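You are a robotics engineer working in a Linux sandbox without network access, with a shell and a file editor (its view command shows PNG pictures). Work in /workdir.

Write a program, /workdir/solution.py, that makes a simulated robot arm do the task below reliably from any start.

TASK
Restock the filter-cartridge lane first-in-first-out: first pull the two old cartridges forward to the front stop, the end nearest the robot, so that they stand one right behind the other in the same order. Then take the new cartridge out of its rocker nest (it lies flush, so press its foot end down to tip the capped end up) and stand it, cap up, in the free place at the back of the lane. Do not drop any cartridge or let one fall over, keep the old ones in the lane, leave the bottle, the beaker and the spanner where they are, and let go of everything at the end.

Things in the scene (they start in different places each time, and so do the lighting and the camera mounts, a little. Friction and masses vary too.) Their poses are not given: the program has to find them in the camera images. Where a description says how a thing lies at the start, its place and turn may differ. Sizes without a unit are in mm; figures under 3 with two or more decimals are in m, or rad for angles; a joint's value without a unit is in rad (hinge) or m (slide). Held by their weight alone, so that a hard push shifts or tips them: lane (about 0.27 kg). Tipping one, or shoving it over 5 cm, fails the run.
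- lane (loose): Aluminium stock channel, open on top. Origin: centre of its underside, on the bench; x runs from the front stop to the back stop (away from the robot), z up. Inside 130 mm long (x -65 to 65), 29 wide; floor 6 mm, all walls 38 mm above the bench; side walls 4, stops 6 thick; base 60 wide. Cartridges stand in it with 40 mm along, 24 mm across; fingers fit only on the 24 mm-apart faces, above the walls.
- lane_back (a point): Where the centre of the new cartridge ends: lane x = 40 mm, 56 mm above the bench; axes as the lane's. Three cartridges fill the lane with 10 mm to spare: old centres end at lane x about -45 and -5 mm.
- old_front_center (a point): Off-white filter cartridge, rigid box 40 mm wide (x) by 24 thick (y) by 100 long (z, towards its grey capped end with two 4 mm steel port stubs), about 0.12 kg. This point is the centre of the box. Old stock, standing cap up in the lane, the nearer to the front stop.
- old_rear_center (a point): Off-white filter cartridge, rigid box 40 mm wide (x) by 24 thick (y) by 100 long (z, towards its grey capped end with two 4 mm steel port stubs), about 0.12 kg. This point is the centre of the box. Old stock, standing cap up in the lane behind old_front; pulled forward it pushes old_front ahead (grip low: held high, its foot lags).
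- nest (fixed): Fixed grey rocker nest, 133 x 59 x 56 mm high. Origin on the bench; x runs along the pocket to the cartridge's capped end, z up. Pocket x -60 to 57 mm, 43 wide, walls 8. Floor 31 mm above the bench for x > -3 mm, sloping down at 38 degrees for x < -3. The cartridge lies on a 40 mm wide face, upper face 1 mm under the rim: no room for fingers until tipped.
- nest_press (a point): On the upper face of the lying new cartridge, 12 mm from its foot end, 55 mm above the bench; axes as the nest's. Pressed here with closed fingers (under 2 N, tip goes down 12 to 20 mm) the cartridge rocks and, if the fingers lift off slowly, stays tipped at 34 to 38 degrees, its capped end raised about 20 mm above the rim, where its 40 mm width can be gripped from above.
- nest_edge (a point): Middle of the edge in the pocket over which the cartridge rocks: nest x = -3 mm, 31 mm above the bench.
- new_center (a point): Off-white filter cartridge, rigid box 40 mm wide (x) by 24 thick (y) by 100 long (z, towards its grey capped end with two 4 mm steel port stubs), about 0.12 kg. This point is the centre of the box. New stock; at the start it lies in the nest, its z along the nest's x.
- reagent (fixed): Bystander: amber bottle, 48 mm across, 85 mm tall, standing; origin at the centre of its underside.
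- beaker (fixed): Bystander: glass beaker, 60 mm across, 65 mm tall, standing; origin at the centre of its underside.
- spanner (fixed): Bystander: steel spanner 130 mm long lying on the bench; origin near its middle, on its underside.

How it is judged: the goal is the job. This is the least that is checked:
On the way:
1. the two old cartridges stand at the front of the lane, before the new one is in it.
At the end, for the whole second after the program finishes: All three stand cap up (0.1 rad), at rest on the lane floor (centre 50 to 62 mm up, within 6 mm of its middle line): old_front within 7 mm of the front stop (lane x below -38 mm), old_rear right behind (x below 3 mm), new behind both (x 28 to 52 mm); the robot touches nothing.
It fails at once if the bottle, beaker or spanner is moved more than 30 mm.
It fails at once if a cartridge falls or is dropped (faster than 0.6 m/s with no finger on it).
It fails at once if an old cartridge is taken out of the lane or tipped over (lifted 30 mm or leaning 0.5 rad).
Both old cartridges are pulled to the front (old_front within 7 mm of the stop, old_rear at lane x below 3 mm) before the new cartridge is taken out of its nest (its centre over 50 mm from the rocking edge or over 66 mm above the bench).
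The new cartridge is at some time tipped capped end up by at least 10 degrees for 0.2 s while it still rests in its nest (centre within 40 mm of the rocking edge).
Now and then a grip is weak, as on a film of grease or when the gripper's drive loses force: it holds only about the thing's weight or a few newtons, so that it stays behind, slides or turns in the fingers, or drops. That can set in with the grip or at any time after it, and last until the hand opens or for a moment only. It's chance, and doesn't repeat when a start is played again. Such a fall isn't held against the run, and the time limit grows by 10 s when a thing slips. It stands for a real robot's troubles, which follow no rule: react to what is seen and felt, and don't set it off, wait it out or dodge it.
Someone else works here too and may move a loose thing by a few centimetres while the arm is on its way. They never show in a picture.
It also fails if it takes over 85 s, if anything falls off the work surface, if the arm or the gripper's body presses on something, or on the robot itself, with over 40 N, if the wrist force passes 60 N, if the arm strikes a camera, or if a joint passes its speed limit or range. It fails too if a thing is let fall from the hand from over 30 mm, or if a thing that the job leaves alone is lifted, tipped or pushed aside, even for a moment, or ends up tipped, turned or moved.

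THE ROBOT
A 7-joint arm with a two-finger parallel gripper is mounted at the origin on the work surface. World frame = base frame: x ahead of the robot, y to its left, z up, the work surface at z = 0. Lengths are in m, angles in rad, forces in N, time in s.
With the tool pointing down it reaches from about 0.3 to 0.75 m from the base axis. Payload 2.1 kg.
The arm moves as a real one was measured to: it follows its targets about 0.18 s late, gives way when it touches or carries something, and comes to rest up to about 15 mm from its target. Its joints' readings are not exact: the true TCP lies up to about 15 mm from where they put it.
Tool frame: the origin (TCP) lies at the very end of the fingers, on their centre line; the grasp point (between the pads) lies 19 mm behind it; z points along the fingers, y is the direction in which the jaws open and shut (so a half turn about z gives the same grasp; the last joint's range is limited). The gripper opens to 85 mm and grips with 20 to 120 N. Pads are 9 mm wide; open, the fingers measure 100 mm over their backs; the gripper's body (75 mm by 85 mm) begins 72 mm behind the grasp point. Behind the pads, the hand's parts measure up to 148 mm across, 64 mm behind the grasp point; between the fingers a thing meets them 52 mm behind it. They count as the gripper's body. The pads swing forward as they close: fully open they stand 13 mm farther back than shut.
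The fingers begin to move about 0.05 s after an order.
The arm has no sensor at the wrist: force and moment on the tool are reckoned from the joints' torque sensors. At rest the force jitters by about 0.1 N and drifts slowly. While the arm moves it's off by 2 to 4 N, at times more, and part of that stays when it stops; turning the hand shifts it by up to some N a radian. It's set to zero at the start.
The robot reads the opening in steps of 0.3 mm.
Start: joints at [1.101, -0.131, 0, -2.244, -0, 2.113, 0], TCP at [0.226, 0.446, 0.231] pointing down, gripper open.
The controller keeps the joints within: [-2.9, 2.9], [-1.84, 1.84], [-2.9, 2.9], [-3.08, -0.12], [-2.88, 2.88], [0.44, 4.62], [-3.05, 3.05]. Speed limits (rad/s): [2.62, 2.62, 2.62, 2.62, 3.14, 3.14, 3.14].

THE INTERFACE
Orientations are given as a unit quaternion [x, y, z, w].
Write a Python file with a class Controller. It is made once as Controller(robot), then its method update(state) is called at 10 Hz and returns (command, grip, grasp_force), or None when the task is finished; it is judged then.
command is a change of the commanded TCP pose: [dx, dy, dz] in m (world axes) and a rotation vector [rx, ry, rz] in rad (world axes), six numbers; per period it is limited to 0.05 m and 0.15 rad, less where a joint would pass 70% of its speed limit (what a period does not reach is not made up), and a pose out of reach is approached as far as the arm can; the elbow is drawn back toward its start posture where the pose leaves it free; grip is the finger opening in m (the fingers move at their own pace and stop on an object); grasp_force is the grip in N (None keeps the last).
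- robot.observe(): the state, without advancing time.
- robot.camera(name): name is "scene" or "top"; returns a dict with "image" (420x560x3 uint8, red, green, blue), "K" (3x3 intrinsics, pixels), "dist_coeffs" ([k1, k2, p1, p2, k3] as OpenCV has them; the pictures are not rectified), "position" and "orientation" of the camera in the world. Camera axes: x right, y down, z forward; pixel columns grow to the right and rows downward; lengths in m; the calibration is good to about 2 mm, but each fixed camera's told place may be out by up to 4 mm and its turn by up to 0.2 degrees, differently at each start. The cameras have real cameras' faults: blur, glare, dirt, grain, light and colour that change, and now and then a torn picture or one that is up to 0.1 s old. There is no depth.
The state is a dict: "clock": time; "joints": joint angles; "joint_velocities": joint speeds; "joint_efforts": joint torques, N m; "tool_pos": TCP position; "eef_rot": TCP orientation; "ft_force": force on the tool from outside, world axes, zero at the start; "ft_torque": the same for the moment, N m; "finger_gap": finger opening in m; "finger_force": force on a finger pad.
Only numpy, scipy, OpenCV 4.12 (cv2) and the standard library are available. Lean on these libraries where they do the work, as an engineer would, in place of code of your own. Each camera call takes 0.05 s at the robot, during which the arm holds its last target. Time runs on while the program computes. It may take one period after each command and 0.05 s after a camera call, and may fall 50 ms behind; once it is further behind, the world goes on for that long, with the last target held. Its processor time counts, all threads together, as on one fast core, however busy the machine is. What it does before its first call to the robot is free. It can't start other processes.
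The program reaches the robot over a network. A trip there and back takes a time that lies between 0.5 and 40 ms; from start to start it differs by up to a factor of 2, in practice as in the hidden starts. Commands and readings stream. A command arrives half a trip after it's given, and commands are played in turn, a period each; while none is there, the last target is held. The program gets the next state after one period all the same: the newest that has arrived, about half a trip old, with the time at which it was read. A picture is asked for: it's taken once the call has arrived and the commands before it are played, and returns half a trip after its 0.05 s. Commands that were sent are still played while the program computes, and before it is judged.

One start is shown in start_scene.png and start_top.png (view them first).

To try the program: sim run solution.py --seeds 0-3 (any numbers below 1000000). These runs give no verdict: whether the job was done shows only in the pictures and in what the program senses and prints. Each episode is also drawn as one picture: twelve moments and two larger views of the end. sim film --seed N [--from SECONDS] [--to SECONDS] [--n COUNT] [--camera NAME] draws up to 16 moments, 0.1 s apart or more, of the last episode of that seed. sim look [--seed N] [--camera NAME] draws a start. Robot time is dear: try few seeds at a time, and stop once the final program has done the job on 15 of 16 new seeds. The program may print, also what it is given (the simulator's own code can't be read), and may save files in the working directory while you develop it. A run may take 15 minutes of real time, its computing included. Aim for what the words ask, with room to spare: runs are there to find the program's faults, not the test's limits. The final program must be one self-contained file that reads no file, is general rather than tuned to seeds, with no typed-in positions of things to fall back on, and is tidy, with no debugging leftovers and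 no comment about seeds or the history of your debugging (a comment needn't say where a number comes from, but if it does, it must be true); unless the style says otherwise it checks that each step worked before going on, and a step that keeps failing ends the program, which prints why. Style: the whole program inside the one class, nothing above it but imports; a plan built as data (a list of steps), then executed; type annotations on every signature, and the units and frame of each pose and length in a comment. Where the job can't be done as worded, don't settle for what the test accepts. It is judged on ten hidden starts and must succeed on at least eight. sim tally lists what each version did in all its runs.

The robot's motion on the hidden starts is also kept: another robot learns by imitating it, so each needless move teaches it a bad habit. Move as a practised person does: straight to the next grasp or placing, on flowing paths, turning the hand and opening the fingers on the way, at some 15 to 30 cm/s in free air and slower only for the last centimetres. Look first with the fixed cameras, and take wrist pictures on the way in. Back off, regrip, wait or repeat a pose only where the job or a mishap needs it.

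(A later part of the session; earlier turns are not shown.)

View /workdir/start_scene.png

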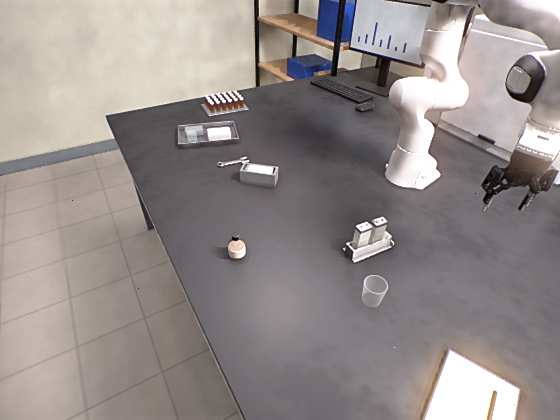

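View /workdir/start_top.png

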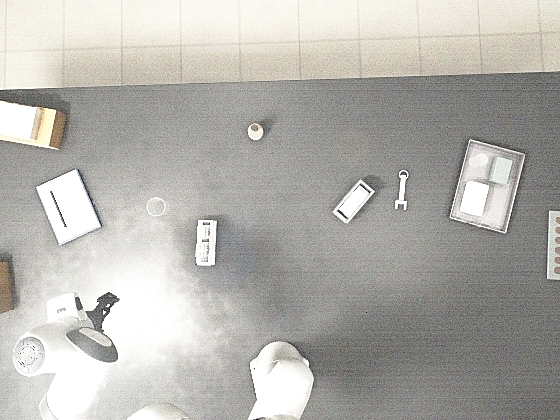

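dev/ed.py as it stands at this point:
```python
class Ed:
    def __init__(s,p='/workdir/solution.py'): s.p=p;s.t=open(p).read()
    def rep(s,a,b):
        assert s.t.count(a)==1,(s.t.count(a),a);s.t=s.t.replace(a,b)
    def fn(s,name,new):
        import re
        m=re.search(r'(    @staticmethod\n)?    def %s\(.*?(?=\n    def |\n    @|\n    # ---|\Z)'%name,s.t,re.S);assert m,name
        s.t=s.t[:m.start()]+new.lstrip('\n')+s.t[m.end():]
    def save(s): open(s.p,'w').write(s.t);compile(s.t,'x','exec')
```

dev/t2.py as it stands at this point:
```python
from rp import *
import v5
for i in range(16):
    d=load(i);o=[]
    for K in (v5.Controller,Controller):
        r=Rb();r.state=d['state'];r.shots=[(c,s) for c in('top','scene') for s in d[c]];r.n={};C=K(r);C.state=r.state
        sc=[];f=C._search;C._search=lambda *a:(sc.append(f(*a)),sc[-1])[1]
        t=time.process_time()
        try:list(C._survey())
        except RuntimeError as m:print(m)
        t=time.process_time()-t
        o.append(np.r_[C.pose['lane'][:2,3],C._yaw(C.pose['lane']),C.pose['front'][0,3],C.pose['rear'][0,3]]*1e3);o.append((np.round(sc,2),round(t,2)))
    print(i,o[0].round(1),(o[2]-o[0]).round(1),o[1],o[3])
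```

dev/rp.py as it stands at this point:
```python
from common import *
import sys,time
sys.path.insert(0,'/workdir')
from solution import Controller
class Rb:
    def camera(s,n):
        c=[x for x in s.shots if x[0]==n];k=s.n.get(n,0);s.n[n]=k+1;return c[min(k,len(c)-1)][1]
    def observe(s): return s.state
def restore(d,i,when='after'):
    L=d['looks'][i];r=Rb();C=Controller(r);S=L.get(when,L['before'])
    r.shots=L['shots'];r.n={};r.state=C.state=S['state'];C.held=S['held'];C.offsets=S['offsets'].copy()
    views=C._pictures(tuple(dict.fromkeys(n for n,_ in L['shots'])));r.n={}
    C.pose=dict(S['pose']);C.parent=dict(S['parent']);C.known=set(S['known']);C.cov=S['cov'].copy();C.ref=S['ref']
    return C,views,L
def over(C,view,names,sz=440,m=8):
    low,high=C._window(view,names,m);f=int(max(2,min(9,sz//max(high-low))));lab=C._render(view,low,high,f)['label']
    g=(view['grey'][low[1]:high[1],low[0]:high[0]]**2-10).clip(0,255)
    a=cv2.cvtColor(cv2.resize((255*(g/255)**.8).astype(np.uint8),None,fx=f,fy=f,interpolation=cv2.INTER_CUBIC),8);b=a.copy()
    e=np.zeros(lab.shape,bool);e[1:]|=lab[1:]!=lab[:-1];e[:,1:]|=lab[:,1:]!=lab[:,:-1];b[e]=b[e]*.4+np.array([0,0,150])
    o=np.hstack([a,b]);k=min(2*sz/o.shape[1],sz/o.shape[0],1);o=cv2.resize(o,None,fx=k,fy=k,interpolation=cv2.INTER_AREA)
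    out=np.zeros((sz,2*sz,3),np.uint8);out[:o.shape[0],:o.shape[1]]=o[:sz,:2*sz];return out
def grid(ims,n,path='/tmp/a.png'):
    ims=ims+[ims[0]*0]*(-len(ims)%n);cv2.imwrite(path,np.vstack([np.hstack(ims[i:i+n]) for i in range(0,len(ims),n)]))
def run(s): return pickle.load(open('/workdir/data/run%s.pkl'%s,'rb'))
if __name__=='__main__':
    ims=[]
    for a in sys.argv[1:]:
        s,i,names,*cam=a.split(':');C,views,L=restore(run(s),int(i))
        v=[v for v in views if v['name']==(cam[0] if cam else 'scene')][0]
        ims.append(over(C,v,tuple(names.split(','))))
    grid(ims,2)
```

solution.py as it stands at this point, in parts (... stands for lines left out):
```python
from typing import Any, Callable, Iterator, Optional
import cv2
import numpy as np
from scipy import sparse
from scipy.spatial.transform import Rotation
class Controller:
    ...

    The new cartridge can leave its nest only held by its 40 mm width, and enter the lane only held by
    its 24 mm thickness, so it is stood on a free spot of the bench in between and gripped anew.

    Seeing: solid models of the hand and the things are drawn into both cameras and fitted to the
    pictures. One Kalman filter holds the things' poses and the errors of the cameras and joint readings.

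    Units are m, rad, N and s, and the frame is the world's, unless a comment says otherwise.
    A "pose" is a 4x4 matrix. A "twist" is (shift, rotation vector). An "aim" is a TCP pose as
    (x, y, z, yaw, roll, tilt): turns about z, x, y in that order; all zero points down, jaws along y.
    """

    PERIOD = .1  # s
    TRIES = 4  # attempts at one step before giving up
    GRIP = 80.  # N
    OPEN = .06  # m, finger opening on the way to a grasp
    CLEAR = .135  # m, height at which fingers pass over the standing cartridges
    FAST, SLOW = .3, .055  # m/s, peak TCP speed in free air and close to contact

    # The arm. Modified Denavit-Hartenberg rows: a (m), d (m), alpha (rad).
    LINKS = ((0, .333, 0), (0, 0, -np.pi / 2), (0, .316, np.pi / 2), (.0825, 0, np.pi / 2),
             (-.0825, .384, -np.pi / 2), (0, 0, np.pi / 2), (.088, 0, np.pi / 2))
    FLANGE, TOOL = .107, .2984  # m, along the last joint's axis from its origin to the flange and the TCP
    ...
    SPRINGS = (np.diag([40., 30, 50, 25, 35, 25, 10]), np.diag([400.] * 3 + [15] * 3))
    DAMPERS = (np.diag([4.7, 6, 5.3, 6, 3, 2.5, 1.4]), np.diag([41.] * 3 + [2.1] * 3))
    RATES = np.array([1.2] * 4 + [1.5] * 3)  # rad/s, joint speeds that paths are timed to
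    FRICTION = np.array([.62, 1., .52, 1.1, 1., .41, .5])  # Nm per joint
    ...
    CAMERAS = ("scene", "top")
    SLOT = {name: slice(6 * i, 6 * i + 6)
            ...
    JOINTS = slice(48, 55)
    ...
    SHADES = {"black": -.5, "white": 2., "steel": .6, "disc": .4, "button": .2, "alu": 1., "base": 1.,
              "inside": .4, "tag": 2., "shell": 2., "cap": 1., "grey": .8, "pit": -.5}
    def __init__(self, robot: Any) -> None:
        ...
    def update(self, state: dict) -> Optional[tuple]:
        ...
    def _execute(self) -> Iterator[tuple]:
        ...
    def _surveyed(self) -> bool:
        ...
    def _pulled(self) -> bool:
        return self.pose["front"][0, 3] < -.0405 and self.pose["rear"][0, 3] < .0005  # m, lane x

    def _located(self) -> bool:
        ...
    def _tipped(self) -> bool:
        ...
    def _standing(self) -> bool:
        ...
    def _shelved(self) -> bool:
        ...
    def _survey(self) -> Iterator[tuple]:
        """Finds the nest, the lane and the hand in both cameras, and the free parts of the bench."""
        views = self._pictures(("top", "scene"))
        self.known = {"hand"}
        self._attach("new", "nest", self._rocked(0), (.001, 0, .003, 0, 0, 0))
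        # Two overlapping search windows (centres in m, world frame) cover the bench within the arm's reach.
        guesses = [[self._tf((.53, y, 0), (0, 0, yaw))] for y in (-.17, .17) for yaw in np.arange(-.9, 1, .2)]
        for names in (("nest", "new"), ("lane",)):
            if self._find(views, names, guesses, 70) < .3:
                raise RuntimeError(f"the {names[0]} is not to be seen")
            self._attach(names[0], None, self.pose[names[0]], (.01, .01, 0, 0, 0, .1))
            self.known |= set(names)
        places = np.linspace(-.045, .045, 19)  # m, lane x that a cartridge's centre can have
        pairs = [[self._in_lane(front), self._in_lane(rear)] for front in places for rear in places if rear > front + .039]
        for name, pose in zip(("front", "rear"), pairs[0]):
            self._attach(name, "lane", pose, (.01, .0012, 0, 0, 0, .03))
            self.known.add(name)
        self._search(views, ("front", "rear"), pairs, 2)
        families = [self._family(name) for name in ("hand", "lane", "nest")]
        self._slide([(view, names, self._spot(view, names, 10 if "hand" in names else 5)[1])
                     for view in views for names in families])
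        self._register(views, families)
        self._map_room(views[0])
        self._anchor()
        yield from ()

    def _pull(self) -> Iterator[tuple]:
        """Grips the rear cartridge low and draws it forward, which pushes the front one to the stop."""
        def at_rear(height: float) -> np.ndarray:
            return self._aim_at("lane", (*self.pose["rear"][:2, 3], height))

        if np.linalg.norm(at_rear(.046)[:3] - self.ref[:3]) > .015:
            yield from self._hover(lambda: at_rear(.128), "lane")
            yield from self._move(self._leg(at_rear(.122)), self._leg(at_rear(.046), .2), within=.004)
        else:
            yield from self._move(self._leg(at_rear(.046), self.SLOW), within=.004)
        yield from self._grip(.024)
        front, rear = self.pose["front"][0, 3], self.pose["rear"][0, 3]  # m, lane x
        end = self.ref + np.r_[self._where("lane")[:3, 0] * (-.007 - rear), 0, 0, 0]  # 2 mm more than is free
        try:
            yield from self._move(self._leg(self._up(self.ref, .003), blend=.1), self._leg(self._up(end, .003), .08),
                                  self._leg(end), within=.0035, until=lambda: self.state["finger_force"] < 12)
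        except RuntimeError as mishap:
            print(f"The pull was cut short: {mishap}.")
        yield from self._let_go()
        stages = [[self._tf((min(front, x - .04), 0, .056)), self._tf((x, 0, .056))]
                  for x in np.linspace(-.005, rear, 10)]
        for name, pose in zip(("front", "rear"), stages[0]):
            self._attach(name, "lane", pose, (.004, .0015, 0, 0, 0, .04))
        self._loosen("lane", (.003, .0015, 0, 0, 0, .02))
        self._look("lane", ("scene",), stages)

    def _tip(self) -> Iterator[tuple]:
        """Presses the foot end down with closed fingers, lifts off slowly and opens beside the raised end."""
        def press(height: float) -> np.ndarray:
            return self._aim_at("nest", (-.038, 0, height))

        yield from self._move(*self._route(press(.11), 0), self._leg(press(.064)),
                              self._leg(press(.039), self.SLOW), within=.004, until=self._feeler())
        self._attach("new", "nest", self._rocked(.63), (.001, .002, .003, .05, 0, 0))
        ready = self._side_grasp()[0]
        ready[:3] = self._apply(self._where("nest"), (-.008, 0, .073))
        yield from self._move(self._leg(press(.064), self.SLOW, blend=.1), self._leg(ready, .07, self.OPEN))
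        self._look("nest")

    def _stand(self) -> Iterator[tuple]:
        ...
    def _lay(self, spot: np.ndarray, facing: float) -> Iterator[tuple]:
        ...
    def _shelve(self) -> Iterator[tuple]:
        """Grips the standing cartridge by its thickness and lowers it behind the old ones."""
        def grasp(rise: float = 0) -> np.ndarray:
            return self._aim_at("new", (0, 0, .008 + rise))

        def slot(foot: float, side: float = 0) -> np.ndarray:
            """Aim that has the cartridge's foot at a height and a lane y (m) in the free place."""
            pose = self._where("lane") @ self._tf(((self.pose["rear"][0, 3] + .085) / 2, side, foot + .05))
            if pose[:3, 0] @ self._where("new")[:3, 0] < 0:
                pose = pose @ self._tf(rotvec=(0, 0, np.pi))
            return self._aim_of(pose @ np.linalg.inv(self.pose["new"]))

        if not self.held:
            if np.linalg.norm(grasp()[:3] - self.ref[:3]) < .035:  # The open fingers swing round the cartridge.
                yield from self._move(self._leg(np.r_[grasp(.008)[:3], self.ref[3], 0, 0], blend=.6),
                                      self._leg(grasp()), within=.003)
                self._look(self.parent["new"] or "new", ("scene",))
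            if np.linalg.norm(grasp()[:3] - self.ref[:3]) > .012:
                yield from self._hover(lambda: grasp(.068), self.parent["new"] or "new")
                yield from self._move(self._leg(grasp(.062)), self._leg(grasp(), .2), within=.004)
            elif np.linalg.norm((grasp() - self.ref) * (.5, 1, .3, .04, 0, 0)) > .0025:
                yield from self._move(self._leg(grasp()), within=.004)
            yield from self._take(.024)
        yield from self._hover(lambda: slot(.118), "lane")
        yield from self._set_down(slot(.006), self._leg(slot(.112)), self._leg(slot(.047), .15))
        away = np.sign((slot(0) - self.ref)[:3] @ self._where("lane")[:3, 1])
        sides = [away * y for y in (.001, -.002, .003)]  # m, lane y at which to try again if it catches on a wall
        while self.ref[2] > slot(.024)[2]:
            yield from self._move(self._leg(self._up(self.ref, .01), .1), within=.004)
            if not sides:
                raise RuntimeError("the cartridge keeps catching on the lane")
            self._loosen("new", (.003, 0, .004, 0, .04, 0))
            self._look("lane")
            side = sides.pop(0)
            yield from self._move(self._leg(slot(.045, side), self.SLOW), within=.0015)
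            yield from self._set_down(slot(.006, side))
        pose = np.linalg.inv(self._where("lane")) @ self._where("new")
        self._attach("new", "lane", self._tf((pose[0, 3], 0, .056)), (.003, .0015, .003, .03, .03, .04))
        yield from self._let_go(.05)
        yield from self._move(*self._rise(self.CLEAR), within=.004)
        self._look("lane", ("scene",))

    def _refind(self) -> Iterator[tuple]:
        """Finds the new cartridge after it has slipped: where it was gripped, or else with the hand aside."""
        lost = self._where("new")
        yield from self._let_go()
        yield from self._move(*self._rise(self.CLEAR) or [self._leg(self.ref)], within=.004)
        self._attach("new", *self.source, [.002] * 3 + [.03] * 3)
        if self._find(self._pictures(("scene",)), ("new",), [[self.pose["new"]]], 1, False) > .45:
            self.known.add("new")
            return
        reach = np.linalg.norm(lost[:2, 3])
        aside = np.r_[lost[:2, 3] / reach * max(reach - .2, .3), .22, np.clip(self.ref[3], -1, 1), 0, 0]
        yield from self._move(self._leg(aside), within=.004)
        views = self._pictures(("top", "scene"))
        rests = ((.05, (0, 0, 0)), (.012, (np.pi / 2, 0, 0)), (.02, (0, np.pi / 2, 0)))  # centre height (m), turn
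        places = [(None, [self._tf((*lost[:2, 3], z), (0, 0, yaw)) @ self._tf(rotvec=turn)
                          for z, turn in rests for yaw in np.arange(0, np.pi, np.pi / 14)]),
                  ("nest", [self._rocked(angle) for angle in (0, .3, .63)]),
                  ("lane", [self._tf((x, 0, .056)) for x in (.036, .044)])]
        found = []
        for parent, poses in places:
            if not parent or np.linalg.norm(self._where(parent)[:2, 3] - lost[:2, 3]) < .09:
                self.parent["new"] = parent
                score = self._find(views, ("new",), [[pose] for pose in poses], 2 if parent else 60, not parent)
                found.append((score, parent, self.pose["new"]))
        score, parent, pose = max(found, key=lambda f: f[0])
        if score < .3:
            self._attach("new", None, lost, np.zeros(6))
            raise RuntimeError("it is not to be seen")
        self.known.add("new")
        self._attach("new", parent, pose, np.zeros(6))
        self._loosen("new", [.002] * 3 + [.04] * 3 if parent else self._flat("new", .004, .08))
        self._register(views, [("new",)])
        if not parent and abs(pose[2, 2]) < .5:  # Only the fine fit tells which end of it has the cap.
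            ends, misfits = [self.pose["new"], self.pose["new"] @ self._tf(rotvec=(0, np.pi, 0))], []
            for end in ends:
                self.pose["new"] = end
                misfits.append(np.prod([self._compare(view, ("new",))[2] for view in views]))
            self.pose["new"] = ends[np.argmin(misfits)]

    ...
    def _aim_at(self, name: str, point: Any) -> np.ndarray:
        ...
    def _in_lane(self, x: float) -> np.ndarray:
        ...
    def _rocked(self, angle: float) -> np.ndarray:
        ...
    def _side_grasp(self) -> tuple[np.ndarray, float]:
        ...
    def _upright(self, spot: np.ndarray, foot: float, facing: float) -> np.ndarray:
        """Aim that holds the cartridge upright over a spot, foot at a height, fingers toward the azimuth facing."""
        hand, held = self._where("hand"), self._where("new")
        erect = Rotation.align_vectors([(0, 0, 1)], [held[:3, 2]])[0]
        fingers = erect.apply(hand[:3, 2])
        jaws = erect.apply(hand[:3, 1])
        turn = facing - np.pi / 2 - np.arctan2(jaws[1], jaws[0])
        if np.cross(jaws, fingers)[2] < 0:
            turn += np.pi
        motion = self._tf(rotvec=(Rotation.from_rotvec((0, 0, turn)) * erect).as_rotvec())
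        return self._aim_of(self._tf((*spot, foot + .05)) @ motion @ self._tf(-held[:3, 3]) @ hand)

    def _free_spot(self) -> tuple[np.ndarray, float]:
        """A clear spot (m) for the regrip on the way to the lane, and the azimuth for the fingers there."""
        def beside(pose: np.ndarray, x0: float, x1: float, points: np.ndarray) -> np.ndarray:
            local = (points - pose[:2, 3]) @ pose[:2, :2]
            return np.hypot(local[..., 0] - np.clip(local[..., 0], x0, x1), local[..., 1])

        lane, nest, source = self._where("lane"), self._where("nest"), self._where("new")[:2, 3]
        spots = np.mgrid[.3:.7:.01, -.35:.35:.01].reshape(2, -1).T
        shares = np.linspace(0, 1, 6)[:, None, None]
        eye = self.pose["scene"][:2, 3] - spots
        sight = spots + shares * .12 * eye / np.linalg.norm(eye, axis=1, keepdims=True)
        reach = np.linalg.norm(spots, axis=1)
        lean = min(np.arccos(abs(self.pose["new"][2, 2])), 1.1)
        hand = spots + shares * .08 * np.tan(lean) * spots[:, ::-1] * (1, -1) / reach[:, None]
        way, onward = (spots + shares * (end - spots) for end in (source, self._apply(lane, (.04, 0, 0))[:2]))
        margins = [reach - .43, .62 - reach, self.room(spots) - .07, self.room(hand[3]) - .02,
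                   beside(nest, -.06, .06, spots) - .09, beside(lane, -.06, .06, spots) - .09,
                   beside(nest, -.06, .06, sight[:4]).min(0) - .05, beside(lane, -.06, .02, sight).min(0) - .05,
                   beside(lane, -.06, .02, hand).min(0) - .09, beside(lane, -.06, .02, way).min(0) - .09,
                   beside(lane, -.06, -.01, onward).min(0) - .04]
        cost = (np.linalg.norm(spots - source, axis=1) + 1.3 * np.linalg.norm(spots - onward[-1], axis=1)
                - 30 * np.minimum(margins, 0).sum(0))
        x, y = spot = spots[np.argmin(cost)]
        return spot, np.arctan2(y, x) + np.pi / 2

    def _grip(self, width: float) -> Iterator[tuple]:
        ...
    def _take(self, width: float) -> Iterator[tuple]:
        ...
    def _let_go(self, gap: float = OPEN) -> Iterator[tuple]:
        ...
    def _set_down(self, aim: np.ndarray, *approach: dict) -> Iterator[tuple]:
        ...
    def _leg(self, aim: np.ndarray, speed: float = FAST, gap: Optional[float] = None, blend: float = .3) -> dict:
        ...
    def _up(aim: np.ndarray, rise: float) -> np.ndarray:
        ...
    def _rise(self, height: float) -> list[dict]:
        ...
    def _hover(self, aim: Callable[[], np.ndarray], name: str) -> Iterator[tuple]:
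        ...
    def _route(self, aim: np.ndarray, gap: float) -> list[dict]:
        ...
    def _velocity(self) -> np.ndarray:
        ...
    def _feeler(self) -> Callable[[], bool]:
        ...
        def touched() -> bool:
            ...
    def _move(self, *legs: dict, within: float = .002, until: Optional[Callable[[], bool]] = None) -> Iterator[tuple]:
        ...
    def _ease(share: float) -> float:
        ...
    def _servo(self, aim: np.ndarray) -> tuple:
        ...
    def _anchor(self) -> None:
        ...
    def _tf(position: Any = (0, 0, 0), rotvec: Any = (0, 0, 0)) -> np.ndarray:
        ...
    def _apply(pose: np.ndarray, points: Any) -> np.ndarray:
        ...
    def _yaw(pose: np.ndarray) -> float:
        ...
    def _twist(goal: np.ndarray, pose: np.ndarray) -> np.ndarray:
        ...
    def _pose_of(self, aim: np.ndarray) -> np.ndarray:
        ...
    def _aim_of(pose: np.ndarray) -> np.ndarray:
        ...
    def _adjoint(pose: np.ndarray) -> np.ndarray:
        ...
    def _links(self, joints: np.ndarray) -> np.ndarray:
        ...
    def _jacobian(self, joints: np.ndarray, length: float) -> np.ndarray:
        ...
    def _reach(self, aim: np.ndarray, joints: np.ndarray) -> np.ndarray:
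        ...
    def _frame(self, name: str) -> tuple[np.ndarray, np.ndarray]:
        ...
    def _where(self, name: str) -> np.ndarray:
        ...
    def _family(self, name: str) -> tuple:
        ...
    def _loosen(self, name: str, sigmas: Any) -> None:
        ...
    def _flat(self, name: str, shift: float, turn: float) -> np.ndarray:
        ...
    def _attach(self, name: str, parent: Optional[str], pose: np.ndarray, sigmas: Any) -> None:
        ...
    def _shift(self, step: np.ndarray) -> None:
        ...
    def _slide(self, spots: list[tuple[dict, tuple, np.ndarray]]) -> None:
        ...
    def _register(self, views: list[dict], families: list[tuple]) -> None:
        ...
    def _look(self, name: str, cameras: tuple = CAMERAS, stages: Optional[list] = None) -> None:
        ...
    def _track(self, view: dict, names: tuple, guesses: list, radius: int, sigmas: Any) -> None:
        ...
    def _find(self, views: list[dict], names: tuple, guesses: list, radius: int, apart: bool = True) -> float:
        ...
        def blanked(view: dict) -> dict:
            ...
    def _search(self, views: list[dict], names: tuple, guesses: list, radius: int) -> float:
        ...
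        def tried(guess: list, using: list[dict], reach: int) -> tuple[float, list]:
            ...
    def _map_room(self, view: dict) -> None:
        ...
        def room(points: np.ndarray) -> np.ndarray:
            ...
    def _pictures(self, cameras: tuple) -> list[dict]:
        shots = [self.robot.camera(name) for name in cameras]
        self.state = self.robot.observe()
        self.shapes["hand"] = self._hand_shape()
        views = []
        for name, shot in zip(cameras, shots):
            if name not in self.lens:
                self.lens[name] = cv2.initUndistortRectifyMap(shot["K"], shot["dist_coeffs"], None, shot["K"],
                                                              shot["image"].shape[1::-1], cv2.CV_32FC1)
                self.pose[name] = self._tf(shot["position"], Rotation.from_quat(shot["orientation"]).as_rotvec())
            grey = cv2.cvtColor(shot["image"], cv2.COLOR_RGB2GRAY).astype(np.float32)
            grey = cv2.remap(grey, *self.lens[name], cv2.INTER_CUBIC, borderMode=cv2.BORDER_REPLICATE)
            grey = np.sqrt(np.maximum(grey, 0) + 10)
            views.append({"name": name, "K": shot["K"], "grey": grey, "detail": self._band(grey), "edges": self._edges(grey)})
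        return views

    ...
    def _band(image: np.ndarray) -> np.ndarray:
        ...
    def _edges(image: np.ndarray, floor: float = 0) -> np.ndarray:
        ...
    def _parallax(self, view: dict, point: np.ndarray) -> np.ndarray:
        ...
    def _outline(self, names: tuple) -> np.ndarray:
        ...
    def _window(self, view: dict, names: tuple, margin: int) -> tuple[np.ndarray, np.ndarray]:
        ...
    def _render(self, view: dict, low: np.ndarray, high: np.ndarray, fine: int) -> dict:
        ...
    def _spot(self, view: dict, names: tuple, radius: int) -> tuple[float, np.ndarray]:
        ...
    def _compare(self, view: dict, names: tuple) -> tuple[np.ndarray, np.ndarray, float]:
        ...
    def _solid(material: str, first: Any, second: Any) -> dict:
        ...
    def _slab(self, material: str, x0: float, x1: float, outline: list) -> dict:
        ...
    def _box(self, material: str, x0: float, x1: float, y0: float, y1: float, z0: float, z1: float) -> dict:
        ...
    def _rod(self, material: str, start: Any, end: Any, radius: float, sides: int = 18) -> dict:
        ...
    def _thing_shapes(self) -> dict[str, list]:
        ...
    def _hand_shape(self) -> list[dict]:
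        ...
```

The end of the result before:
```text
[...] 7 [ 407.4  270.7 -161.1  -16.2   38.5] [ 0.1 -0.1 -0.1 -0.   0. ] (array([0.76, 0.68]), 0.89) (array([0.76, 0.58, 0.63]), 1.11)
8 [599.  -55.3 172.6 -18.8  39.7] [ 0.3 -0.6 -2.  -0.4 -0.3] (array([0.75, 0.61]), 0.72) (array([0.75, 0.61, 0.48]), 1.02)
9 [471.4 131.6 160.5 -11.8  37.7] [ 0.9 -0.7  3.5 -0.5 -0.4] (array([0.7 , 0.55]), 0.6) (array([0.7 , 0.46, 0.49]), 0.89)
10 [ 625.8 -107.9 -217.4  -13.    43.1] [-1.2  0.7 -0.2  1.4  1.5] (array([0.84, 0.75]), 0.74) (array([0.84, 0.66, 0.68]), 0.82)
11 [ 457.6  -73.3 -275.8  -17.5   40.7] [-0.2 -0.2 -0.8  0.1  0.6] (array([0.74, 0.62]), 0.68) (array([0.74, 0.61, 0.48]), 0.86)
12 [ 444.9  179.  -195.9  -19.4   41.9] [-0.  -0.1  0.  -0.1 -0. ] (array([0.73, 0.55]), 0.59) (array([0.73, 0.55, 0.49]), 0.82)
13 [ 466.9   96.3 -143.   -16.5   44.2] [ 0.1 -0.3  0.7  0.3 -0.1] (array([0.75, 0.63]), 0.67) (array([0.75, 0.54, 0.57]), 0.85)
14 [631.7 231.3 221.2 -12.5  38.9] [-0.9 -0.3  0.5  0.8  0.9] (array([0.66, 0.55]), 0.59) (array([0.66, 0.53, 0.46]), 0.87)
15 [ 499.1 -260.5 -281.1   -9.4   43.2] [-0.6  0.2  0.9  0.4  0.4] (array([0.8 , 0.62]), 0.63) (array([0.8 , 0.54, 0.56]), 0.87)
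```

```bash
cd /workdir/dev; export OMP_NUM_THREADS=1 OPENBLAS_NUM_THREADS=1; sed -i 's/np.linspace(-.045, .045, 19)/np.linspace(-.045, .045, 14)/' ../solution.py; cat > t3.py <<'P'
from rp import *
for i in range(16):
    d=load(i);r=Rb();r.state=d['state'];r.shots=[(c,s) for c in('top','scene') for s in d[c]];r.n={};C=Controller(r);C.state=r.state
    sc=[];f=C._search;C._search=lambda *a:(sc.append(f(*a)),sc[-1])[1]
    t=time.process_time();list(C._survey());t=time.process_time()-t;o=np.r_[C.pose['lane'][:2,3],C._yaw(C.pose['lane']),C.pose['front'][0,3],C.pose['rear'][0,3]]*1e3
    v=C._pictures(('top','scene'));g=[[C._tf((.53, y, 0), (0, 0, yaw))] for y in (-.17, .17) for yaw in np.arange(-.9, 1, .2)]
    P=dict(C.pose);C._find(v,('lane',),g,70);C.pose=dict(P)
    C.known-={'lane','front','rear'};C._find(v,('nest','new'),g,70)
    print(i,o.round(1),np.round(sc,2),round(t,2))
P
python3 t3.py
```

```text
0 [ 660.2  -79.8 -292.4  -21.5   43.5] [0.69 0.71 0.76 0.28 0.4 ] 0.75
1 [532.9 157.1 267.1 -11.1  35.1] [0.81 0.65 0.55 0.31 0.37] 0.69
2 [ 565.   -93.5 -244.4  -14.2   39.8] [0.77 0.63 0.68 0.22 0.3 ] 0.57
3 [569.6 218.5  53.1 -14.6  34.1] [0.86 0.63 0.62 0.33 0.39] 0.56
4 [ 627.7 -174.7 -257.4  -10.8   40.1] [0.76 0.66 0.52 0.34 0.43] 0.63
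5 [ 462.4   78.9 -129.9   -9.2   44.5] [0.72 0.57 0.56 0.32 0.32] 0.59
6 [640.7 -84.5 -76.8  -9.1  34.4] [0.67 0.59 0.48 0.23 0.4 ] 0.8
7 [ 407.3  270.4 -160.6  -16.4   38.3] [0.76 0.58 0.62 0.24 0.39] 0.92
8 [599.1 -55.7 170.4 -19.   39.6] [0.75 0.61 0.47 0.28 0.41] 0.85
9 [471.7 131.4 161.3 -11.5  38.1] [0.7  0.46 0.41 0.25 0.3 ] 0.76
10 [ 624.7 -107.3 -217.9  -11.7   44.5] [0.84 0.66 0.7  0.31 0.34] 0.82
11 [ 457.4  -73.6 -276.7  -17.5   41.3] [0.74 0.61 0.46 0.31 0.36] 0.76
12 [ 444.7  178.6 -195.1  -19.4   41.9] [0.73 0.55 0.48 0.31 0.4 ] 0.67
13 [ 466.9   96.  -142.3  -16.8   44.1] [0.75 0.54 0.57 0.28 0.32] 0.69
14 [631.  231.1 220.7 -11.9  39.7] [0.66 0.53 0.45 0.2  0.38] 0.81
15 [ 498.6 -260.4 -280.7   -9.    43.6] [0.8  0.54 0.57 0.24 0.36] 0.78
```

```bash
cd /workdir/dev; export OMP_NUM_THREADS=1 OPENBLAS_NUM_THREADS=1; python3 - <<'P'
from ed import Ed
e=Ed()
e.rep('''"K": shot["K"], "grey": grey, ''','''"K": shot["K"], ''')
e.rep('''        pairs = [[self._in_lane(front), self._in_lane(rear)] for front in places for rear in places if rear > front + .039]
''','''        pairs = [[self._in_lane(a), self._in_lane(b)] for a in places for b in places if b > a + .039]
''')
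e.rep('''        stages = [[self._tf((min(front, x - .04), 0, .056)), self._tf((x, 0, .056))]
                  for x in np.linspace(-.005, rear, 10)]
''','''        stages = [[self._in_lane(min(front, x - .04)), self._in_lane(x)] for x in np.linspace(-.005, rear, 10)]
''')
e.rep('self._tf((pose[0, 3], 0, .056))','self._in_lane(pose[0, 3])')
e.rep('[self._tf((x, 0, .056)) for x in (.036, .044)]','[self._in_lane(x) for x in (.036, .044)]')
e.rep('''        return self.pose["front"][0, 3] < -.0405 and self.pose["rear"][0, 3] < .0005  # m, lane x
''','''        front, rear = self.pose["front"][0, 3], self.pose["rear"][0, 3]  # m, lane x
        return self.parent["new"] == "hand" or front < -.0405 and rear < .0005
''')
e.rep('''        def at_rear(height: float) -> np.ndarray:
''','''        def at_rear(height: float) -> np.ndarray:
            """Aim on the rear cartridge's axis, this high (m) above the bench."""
''')
e.rep('''        def press(height: float) -> np.ndarray:
''','''        def press(height: float) -> np.ndarray:
            """Aim over the press point (m, nest frame), this high (m) above the bench."""
''')
e.rep('''        def grasp(rise: float = 0) -> np.ndarray:
''','''        def grasp(rise: float = 0) -> np.ndarray:
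            """Aim on the cartridge's axis, this far (m) above where it is gripped."""
''')
e.rep('''(-.008, 0, .073))
''','''(-.008, 0, .073))  # m, nest frame: clear of the cartridge
''')
e.rep('''self._leg(ready, .07, self.OPEN))
''','''self._leg(ready, .07, self.OPEN),
                              within=.003)
''')
e.rep('''        try:
            yield from self._move(self._leg(self._up(self.ref, .003), blend=.1)''','''        try:  # It is drawn 3 mm above the floor, so that its foot cannot lag.
            yield from self._move(self._leg(self._up(self.ref, .003), blend=.1)''')
e.rep('''        def beside(pose: np.ndarray, x0: float, x1: float, points: np.ndarray) -> np.ndarray:
''','''        def beside(pose: np.ndarray, x0: float, x1: float, points: np.ndarray) -> np.ndarray:
            """Distance (m) of bench points from the stretch x0 to x1 (m) of a thing's own x axis."""
''')
e.rep('''        spots = np.mgrid[.3:.7:.01, -.35:.35:.01].reshape(2, -1).T
''','''        spots = np.mgrid[.3:.7:.01, -.35:.35:.01].reshape(2, -1).T  # m, world x and y
''')
e.rep('''        margins = [reach''','''        # Room to spare (m) around the spot, the scene camera's sight of it, the leaning hand and both carries.
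        margins = [reach''')
e.rep('''        if np.linalg.norm(at_rear(.046)[:3] - self.ref[:3]) > .015:''','''        if np.linalg.norm(at_rear(.046)[:3] - self.ref[:3]) > .015:''')
e.rep('''"""Aim that holds the cartridge upright over a spot, foot at a height, fingers toward the azimuth facing."""''','''"""Aim that holds the cartridge upright over a spot (m), foot at a height (m), fingers toward an azimuth."""''')
e.rep('''    Units are m, rad, N and s, and the frame is the world's, unless a comment says otherwise.
''','''    Units are m, rad, N and s, and the frame is the world's, unless a comment says otherwise. A point or pose
    given together with the name of a thing is in that thing's frame; the hand's is the tool frame.
''')
e.save()
t=open('rp.py').read()
t=t.replace("    C.pose=dict(S['pose'])","    for v in views: v['grey']=np.sqrt(cv2.remap(cv2.cvtColor([c for n,c in L['shots'] if n==v['name']][0]['image'],7).astype(np.float32),*C.lens[v['name']],2).clip(0)+10)\n    C.pose=dict(S['pose'])")
open('rp.py','w').write(t)
P
awk 'length>120{print NR": "length": "$0}' ../solution.py; python3 -m pyflakes ../solution.py 2>&1|head; sed -n 108,330p ../solution.py
```

```text
862: 124:         lens = np.array([[fine, 0, (.5 - low[0]) * fine - .5], [0, fine, (.5 - low[1]) * fine - .5], [0, 0, 1]]) @ view["K"]
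886: 122:                 closeness = a * np.arange(u0, u1, dtype=np.float32) + b * np.arange(v0, v1, dtype=np.float32)[:, None] + c
1026: 124:                 bar = [start + unit * (-.7 + 1j), start + unit * (-.7 - 1j), end + unit * (.7 - 1j), end + unit * (.7 + 1j)]
        yield from self._move(*self._rise(self.CLEAR))
        print("The lane is restocked.")

    # ------------------------------------------------------------------ what each step must achieve

    def _surveyed(self) -> bool:
        return {"lane", "nest"} <= self.known

    def _pulled(self) -> bool:
        front, rear = self.pose["front"][0, 3], self.pose["rear"][0, 3]  # m, lane x
        return self.parent["new"] == "hand" or front < -.0405 and rear < .0005

    def _located(self) -> bool:
        return "new" in self.known

    def _tipped(self) -> bool:
        return self.parent["new"] != "nest" or self.pose["new"][2, 2] > np.sin(.45)

    def _standing(self) -> bool:
        if self.parent["new"] == "hand":
            return self.held < .03  # m: already held by its thickness
        return self._where("new")[2, 2] > np.cos(.1)

    def _shelved(self) -> bool:
        off = np.abs(self.pose["new"][:3, 3] - (.04, 0, .056))  # m, lane frame
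        return self.parent["new"] == "lane" and bool(np.all(off < (.01, .005, .005)))

    # ------------------------------------------------------------------ the steps

    def _survey(self) -> Iterator[tuple]:
        """Finds the nest, the lane and the hand in both cameras, and the free parts of the bench."""
        views = self._pictures(("top", "scene"))
        self.known = {"hand"}
        self._attach("new", "nest", self._rocked(0), (.001, 0, .003, 0, 0, 0))
        # Two overlapping search windows (centres in m, world frame) cover the bench within the arm's reach.
        guesses = [[self._tf((.53, y, 0), (0, 0, yaw))] for y in (-.17, .17) for yaw in np.arange(-.9, 1, .2)]
        for names in (("nest", "new"), ("lane",)):
            if self._find(views, names, guesses, 70) < .3:
                raise RuntimeError(f"the {names[0]} is not to be seen")
            self._attach(names[0], None, self.pose[names[0]], (.01, .01, 0, 0, 0, .1))
            self.known |= set(names)
        places = np.linspace(-.045, .045, 14)  # m, lane x that a cartridge's centre can have
        pairs = [[self._in_lane(a), self._in_lane(b)] for a in places for b in places if b > a + .039]
        for name, pose in zip(("front", "rear"), pairs[0]):
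            self._attach(name, "lane", pose, (.01, .0012, 0, 0, 0, .03))
            self.known.add(name)
        self._search(views, ("front", "rear"), pairs, 2)
        families = [self._family(name) for name in ("hand", "lane", "nest")]
        self._slide([(view, names, self._spot(view, names, 10 if "hand" in names else 5)[1])
                     for view in views for names in families])
        self._register(views, families)
        self._map_room(views[0])
        self._anchor()
        yield from ()

    def _pull(self) -> Iterator[tuple]:
        """Grips the rear cartridge low and draws it forward, which pushes the front one to the stop."""
        def at_rear(height: float) -> np.ndarray:
            """Aim on the rear cartridge's axis, this high (m) above the bench."""
            return self._aim_at("lane", (*self.pose["rear"][:2, 3], height))

        if np.linalg.norm(at_rear(.046)[:3] - self.ref[:3]) > .015:
            yield from self._hover(lambda: at_rear(.128), "lane")
            yield from self._move(self._leg(at_rear(.122)), self._leg(at_rear(.046), .2), within=.004)
        else:
            yield from self._move(self._leg(at_rear(.046), self.SLOW), within=.004)
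        yield from self._grip(.024)
        front, rear = self.pose["front"][0, 3], self.pose["rear"][0, 3]  # m, lane x
        end = self.ref + np.r_[self._where("lane")[:3, 0] * (-.007 - rear), 0, 0, 0]  # 2 mm more than is free
        try:  # It is drawn 3 mm above the floor, so that its foot cannot lag.
            yield from self._move(self._leg(self._up(self.ref, .003), blend=.1), self._leg(self._up(end, .003), .08),
                                  self._leg(end), within=.0035, until=lambda: self.state["finger_force"] < 12)
        except RuntimeError as mishap:
            print(f"The pull was cut short: {mishap}.")
        yield from self._let_go()
        stages = [[self._in_lane(min(front, x - .04)), self._in_lane(x)] for x in np.linspace(-.005, rear, 10)]
        for name, pose in zip(("front", "rear"), stages[0]):
            self._attach(name, "lane", pose, (.004, .0015, 0, 0, 0, .04))
        self._loosen("lane", (.003, .0015, 0, 0, 0, .02))
        self._look("lane", ("scene",), stages)

    def _tip(self) -> Iterator[tuple]:
        """Presses the foot end down with closed fingers, lifts off slowly and opens beside the raised end."""
        def press(height: float) -> np.ndarray:
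            """Aim over the press point (m, nest frame), this high (m) above the bench."""
            return self._aim_at("nest", (-.038, 0, height))

        yield from self._move(*self._route(press(.11), 0), self._leg(press(.064)),
                              self._leg(press(.039), self.SLOW), within=.004, until=self._feeler())
        self._attach("new", "nest", self._rocked(.63), (.001, .002, .003, .05, 0, 0))
        ready = self._side_grasp()[0]
        ready[:3] = self._apply(self._where("nest"), (-.008, 0, .073))  # m, nest frame: clear of the cartridge
        yield from self._move(self._leg(press(.064), self.SLOW, blend=.1), self._leg(ready, .07, self.OPEN),
                              within=.003)
        self._look("nest")

    def _stand(self) -> Iterator[tuple]:
        """Grips the capped end, swings the cartridge upright on the way to a free spot and sets it down."""
        if not self.held:
            if self.parent["new"] != "nest" or np.linalg.norm(self._side_grasp()[0][:3] - self.ref[:3]) > .05:
                yield from self._hover(lambda: self._up(self._side_grasp()[0], .045), self.parent["new"] or "new")
            grasp, width = self._side_grasp()
            yield from self._move(self._leg(self._up(grasp, .01), .15, width + .02), self._leg(grasp, self.SLOW),
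                                  within=.004)
            yield from self._take(width)
        spot, facing = self._free_spot()
        if abs(self.pose["new"][2, 2]) < .2:  # Held square across, it is first laid where the hand can lean.
            yield from self._lay(spot, facing)
            return
        low, high = self._upright(spot, .022, facing), self._upright(spot, .095, facing)
        high[5] *= .4  # Most of the tilt comes after the turn, which keeps the wrist from straightening.
        legs = [*self._rise(high[2] - .015), self._leg(high, blend=.5), self._leg(low)]
        for _ in range(self.TRIES):
            yield from self._move(*legs)
            self._look("hand")
            if self._where("new")[2, 2] > np.cos(.12):
                break
            legs = [self._leg(self._upright(spot, .022, facing))]
        else:
            raise RuntimeError("the cartridge keeps turning in the fingers")
        yield from self._set_down(self._upright(spot, 0, facing))
        pose = self._where("new")
        self._attach("new", None, self._tf((*pose[:2, 3], .05), (0, 0, self._yaw(pose))), (.002, .002, 0, 0, 0, .02))
        yield from self._let_go(.084)

    def _lay(self, spot: np.ndarray, facing: float) -> Iterator[tuple]:
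        """Lays the held cartridge on a spot (m) with its foot toward the azimuth facing."""
        aim = np.r_[spot, self.ref[2], facing - np.pi * (self.pose["new"][0, 2] > 0), 0, 0]
        yield from self._move(*self._rise(self.CLEAR), self._leg(self._up(aim, self.CLEAR - aim[2])),
                              self._leg(self._up(aim, .02)), within=.004)
        yield from self._set_down(aim)
        self._attach("new", None, self._where("new"), [.002] * 3 + [.03] * 3)
        yield from self._let_go()

    def _shelve(self) -> Iterator[tuple]:
        """Grips the standing cartridge by its thickness and lowers it behind the old ones."""
        def grasp(rise: float = 0) -> np.ndarray:
            """Aim on the cartridge's axis, this far (m) above where it is gripped."""
            return self._aim_at("new", (0, 0, .008 + rise))

        def slot(foot: float, side: float = 0) -> np.ndarray:
            """Aim that has the cartridge's foot at a height and a lane y (m) in the free place."""
            pose = self._where("lane") @ self._tf(((self.pose["rear"][0, 3] + .085) / 2, side, foot + .05))
            if pose[:3, 0] @ self._where("new")[:3, 0] < 0:
                pose = pose @ self._tf(rotvec=(0, 0, np.pi))
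            return self._aim_of(pose @ np.linalg.inv(self.pose["new"]))

        if not self.held:
            if np.linalg.norm(grasp()[:3] - self.ref[:3]) < .035:  # The open fingers swing round the cartridge.
                yield from self._move(self._leg(np.r_[grasp(.008)[:3], self.ref[3], 0, 0], blend=.6),
                                      self._leg(grasp()), within=.003)
                self._look(self.parent["new"] or "new", ("scene",))
            if np.linalg.norm(grasp()[:3] - self.ref[:3]) > .012:
                yield from self._hover(lambda: grasp(.068), self.parent["new"] or "new")
                yield from self._move(self._leg(grasp(.062)), self._leg(grasp(), .2), within=.004)
            elif np.linalg.norm((grasp() - self.ref) * (.5, 1, .3, .04, 0, 0)) > .0025:
                yield from self._move(self._leg(grasp()), within=.004)
            yield from self._take(.024)
        yield from self._hover(lambda: slot(.118), "lane")
        yield from self._set_down(slot(.006), self._leg(slot(.112)), self._leg(slot(.047), .15))
        away = np.sign((slot(0) - self.ref)[:3] @ self._where("lane")[:3, 1])
        sides = [away * y for y in (.001, -.002, .003)]  # m, lane y at which to try again if it catches on a wall
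        while self.ref[2] > slot(.024)[2]:
            yield from self._move(self._leg(self._up(self.ref, .01), .1), within=.004)
            if not sides:
                raise RuntimeError("the cartridge keeps catching on the lane")
            self._loosen("new", (.003, 0, .004, 0, .04, 0))
            self._look("lane")
            side = sides.pop(0)
            yield from self._move(self._leg(slot(.045, side), self.SLOW), within=.0015)
            yield from self._set_down(slot(.006, side))
        pose = np.linalg.inv(self._where("lane")) @ self._where("new")
        self._attach("new", "lane", self._in_lane(pose[0, 3]), (.003, .0015, .003, .03, .03, .04))
        yield from self._let_go(.05)
        yield from self._move(*self._rise(self.CLEAR), within=.004)
        self._look("lane", ("scene",))

    def _refind(self) -> Iterator[tuple]:
        """Finds the new cartridge after it has slipped: where it was gripped, or else with the hand aside."""
        lost = self._where("new")
        yield from self._let_go()
        yield from self._move(*self._rise(self.CLEAR) or [self._leg(self.ref)], within=.004)
        self._attach("new", *self.source, [.002] * 3 + [.03] * 3)
        if self._find(self._pictures(("scene",)), ("new",), [[self.pose["new"]]], 1, False) > .45:
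            self.known.add("new")
            return
        reach = np.linalg.norm(lost[:2, 3])
        aside = np.r_[lost[:2, 3] / reach * max(reach - .2, .3), .22, np.clip(self.ref[3], -1, 1), 0, 0]
        yield from self._move(self._leg(aside), within=.004)
        views = self._pictures(("top", "scene"))
        rests = ((.05, (0, 0, 0)), (.012, (np.pi / 2, 0, 0)), (.02, (0, np.pi / 2, 0)))  # centre height (m), turn
        places = [(None, [self._tf((*lost[:2, 3], z), (0, 0, yaw)) @ self._tf(rotvec=turn)
                          for z, turn in rests for yaw in np.arange(0, np.pi, np.pi / 14)]),
                  ("nest", [self._rocked(angle) for angle in (0, .3, .63)]),
                  ("lane", [self._in_lane(x) for x in (.036, .044)])]
        found = []
        for parent, poses in places:
            if not parent or np.linalg.norm(self._where(parent)[:2, 3] - lost[:2, 3]) < .09:
                self.parent["new"] = parent
                score = self._find(views, ("new",), [[pose] for pose in poses], 2 if parent else 60, not parent)
                found.append((score, parent, self.pose["new"]))
        score, parent, pose = max(found, key=lambda f: f[0])
        if score < .3:
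            self._attach("new", None, lost, np.zeros(6))
            raise RuntimeError("it is not to be seen")
        self.known.add("new")
        self._attach("new", parent, pose, np.zeros(6))
        self._loosen("new", [.002] * 3 + [.04] * 3 if parent else self._flat("new", .004, .08))
        self._register(views, [("new",)])
        if not parent and abs(pose[2, 2]) < .5:  # Only the fine fit tells which end of it has the cap.
            ends, misfits = [self.pose["new"], self.pose["new"] @ self._tf(rotvec=(0, np.pi, 0))], []
            for end in ends:
                self.pose["new"] = end
                misfits.append(np.prod([self._compare(view, ("new",))[2] for view in views]))
            self.pose["new"] = ends[np.argmin(misfits)]

    # ------------------------------------------------------------------ grasps and places

    def _aim_at(self, name: str, point: Any) -> np.ndarray:
        """Aim pointing down at a point (m, in the thing's frame), with the jaws along the thing's y."""
        pose = self._where(name)
        return np.r_[self._apply(pose, point), (self._yaw(pose) + np.pi / 2) % np.pi - np.pi / 2, 0, 0]
```

```bash
cd /workdir/dev; export OMP_NUM_THREADS=1 OPENBLAS_NUM_THREADS=1; python3 - <<'P'
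from ed import Ed
e=Ed()
e.rep('''            self._anchor()
            raise RuntimeError("no floor was felt under the cartridge")
''','''            self._anchor()
            if self.state["finger_force"] > self.WEAK:  # In a weak grip it rests unfelt, and the pads slide on.
                raise RuntimeError("no floor was felt under the cartridge")
''')
e.rep('''until=lambda: self.state["finger_force"] < 12)''','''until=lambda: self.state["finger_force"] < self.WEAK)''')
e.rep('''    GRIP = 80.  # N
''','''    GRIP, WEAK = 80., 12.  # N, the grip that is ordered, and the pad force below which it is not trusted
''')
e.rep('''        lens = np.array([[fine, 0, (.5 - low[0]) * fine - .5], [0, fine, (.5 - low[1]) * fine - .5], [0, 0, 1]]) @ view["K"]
''','''        left, top = (.5 - low) * fine - .5
        lens = np.array([[fine, 0, left], [0, fine, top], [0, 0, 1]]) @ view["K"]
''')
e.rep('''                closeness = a * np.arange(u0, u1, dtype=np.float32) + b * np.arange(v0, v1, dtype=np.float32)[:, None] + c
                closeness = np.minimum(closeness, np.float32(1 / points[:, 2].min()))
''','''                u, v = np.arange(u0, u1, dtype=np.float32), np.arange(v0, v1, dtype=np.float32)[:, None]
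                closeness = np.minimum(a * u + b * v + c, np.float32(1 / points[:, 2].min()))
''')
e.rep('''                bar = [start + unit * (-.7 + 1j), start + unit * (-.7 - 1j), end + unit * (.7 - 1j), end + unit * (.7 + 1j)]
''','''                bar = np.array([start, start, end, end]) + unit * np.array([-.7 + 1j, -.7 - 1j, .7 - 1j, .7 + 1j])
''')
e.rep('''        end = self.ref + np.r_[self._where("lane")[:3, 0] * (-.007 - rear), 0, 0, 0]  # 2 mm more than is free
''','''        end = self.ref + np.r_[self._where("lane")[:3, 0] * (-.007 - rear), 0, 0, 0]  # aims 2 mm past the stop
''')
e.rep('''        low, high = self._upright(spot, .022, facing), self._upright(spot, .095, facing)
''','''        low, high = self._upright(spot, .022, facing), self._upright(spot, .095, facing)  # foot heights, m
''')
e.rep('''        aside = np.r_[''','''        # An aim 0.2 m nearer the base and 0.22 m up, from where the hand hides the place from neither camera.
        aside = np.r_[''')
e.save()
P
awk 'length>120{print NR": "length": "$0}' ../solution.py; python3 t2.py | head -3; cd ..; sim run solution.py --seeds 100-103
```

```text
0 [ 659.4  -79.5 -291.8  -20.7   44.1] [ 0.8 -0.3 -0.6 -0.7 -0.6] (array([0.69, 0.73]), 0.8) (array([0.69, 0.71, 0.76]), 0.8)
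1 [533.1 157.3 268.  -11.5  34.6] [-0.3 -0.2 -0.9  0.5  0.6] (array([0.81, 0.61]), 0.64) (array([0.81, 0.65, 0.55]), 0.88)
2 [ 564.7  -93.7 -245.2  -13.7   40.3] [ 0.3  0.2  0.8 -0.4 -0.5] (array([0.77, 0.76]), 0.59) (array([0.77, 0.63, 0.68]), 0.74)
seed 100: ran (29.62 s, 1.68 s of it while the program computed)
  peaks (forces smoothed over 0.04 s; joint_speed as a share of its limit): {'wrist_N': 7.26, 'joint_speed': 0.48}
  printed:
    The lane is restocked.
seed 101: ran (28.07 s, 1.9 s of it while the program computed)
  peaks (forces smoothed over 0.04 s; joint_speed as a share of its limit): {'wrist_N': 3.92, 'joint_speed': 0.5}
  printed:
    The lane is restocked.
seed 102: ran (27.8 s, 1.66 s of it while the program computed)
  peaks (forces smoothed over 0.04 s; joint_speed as a share of its limit): {'wrist_N': 7.41, 'joint_speed': 0.51}
  printed:
    The lane is restocked.
seed 103: ran (28.02 s, 1.7 s of it while the program computed)
  peaks (forces smoothed over 0.04 s; joint_speed as a share of its limit): {'wrist_N': 10.75, 'joint_speed': 0.48}
  printed:
    The lane is restocked.
seed 100 drawn, picture: /workdir/pics/film_39_100.png
seed 101 drawn, picture: /workdir/pics/film_39_101.png
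seed 102 drawn, picture: /workdir/pics/film_39_102.png
seed 103 drawn, picture: /workdir/pics/film_39_103.png
4 run
```

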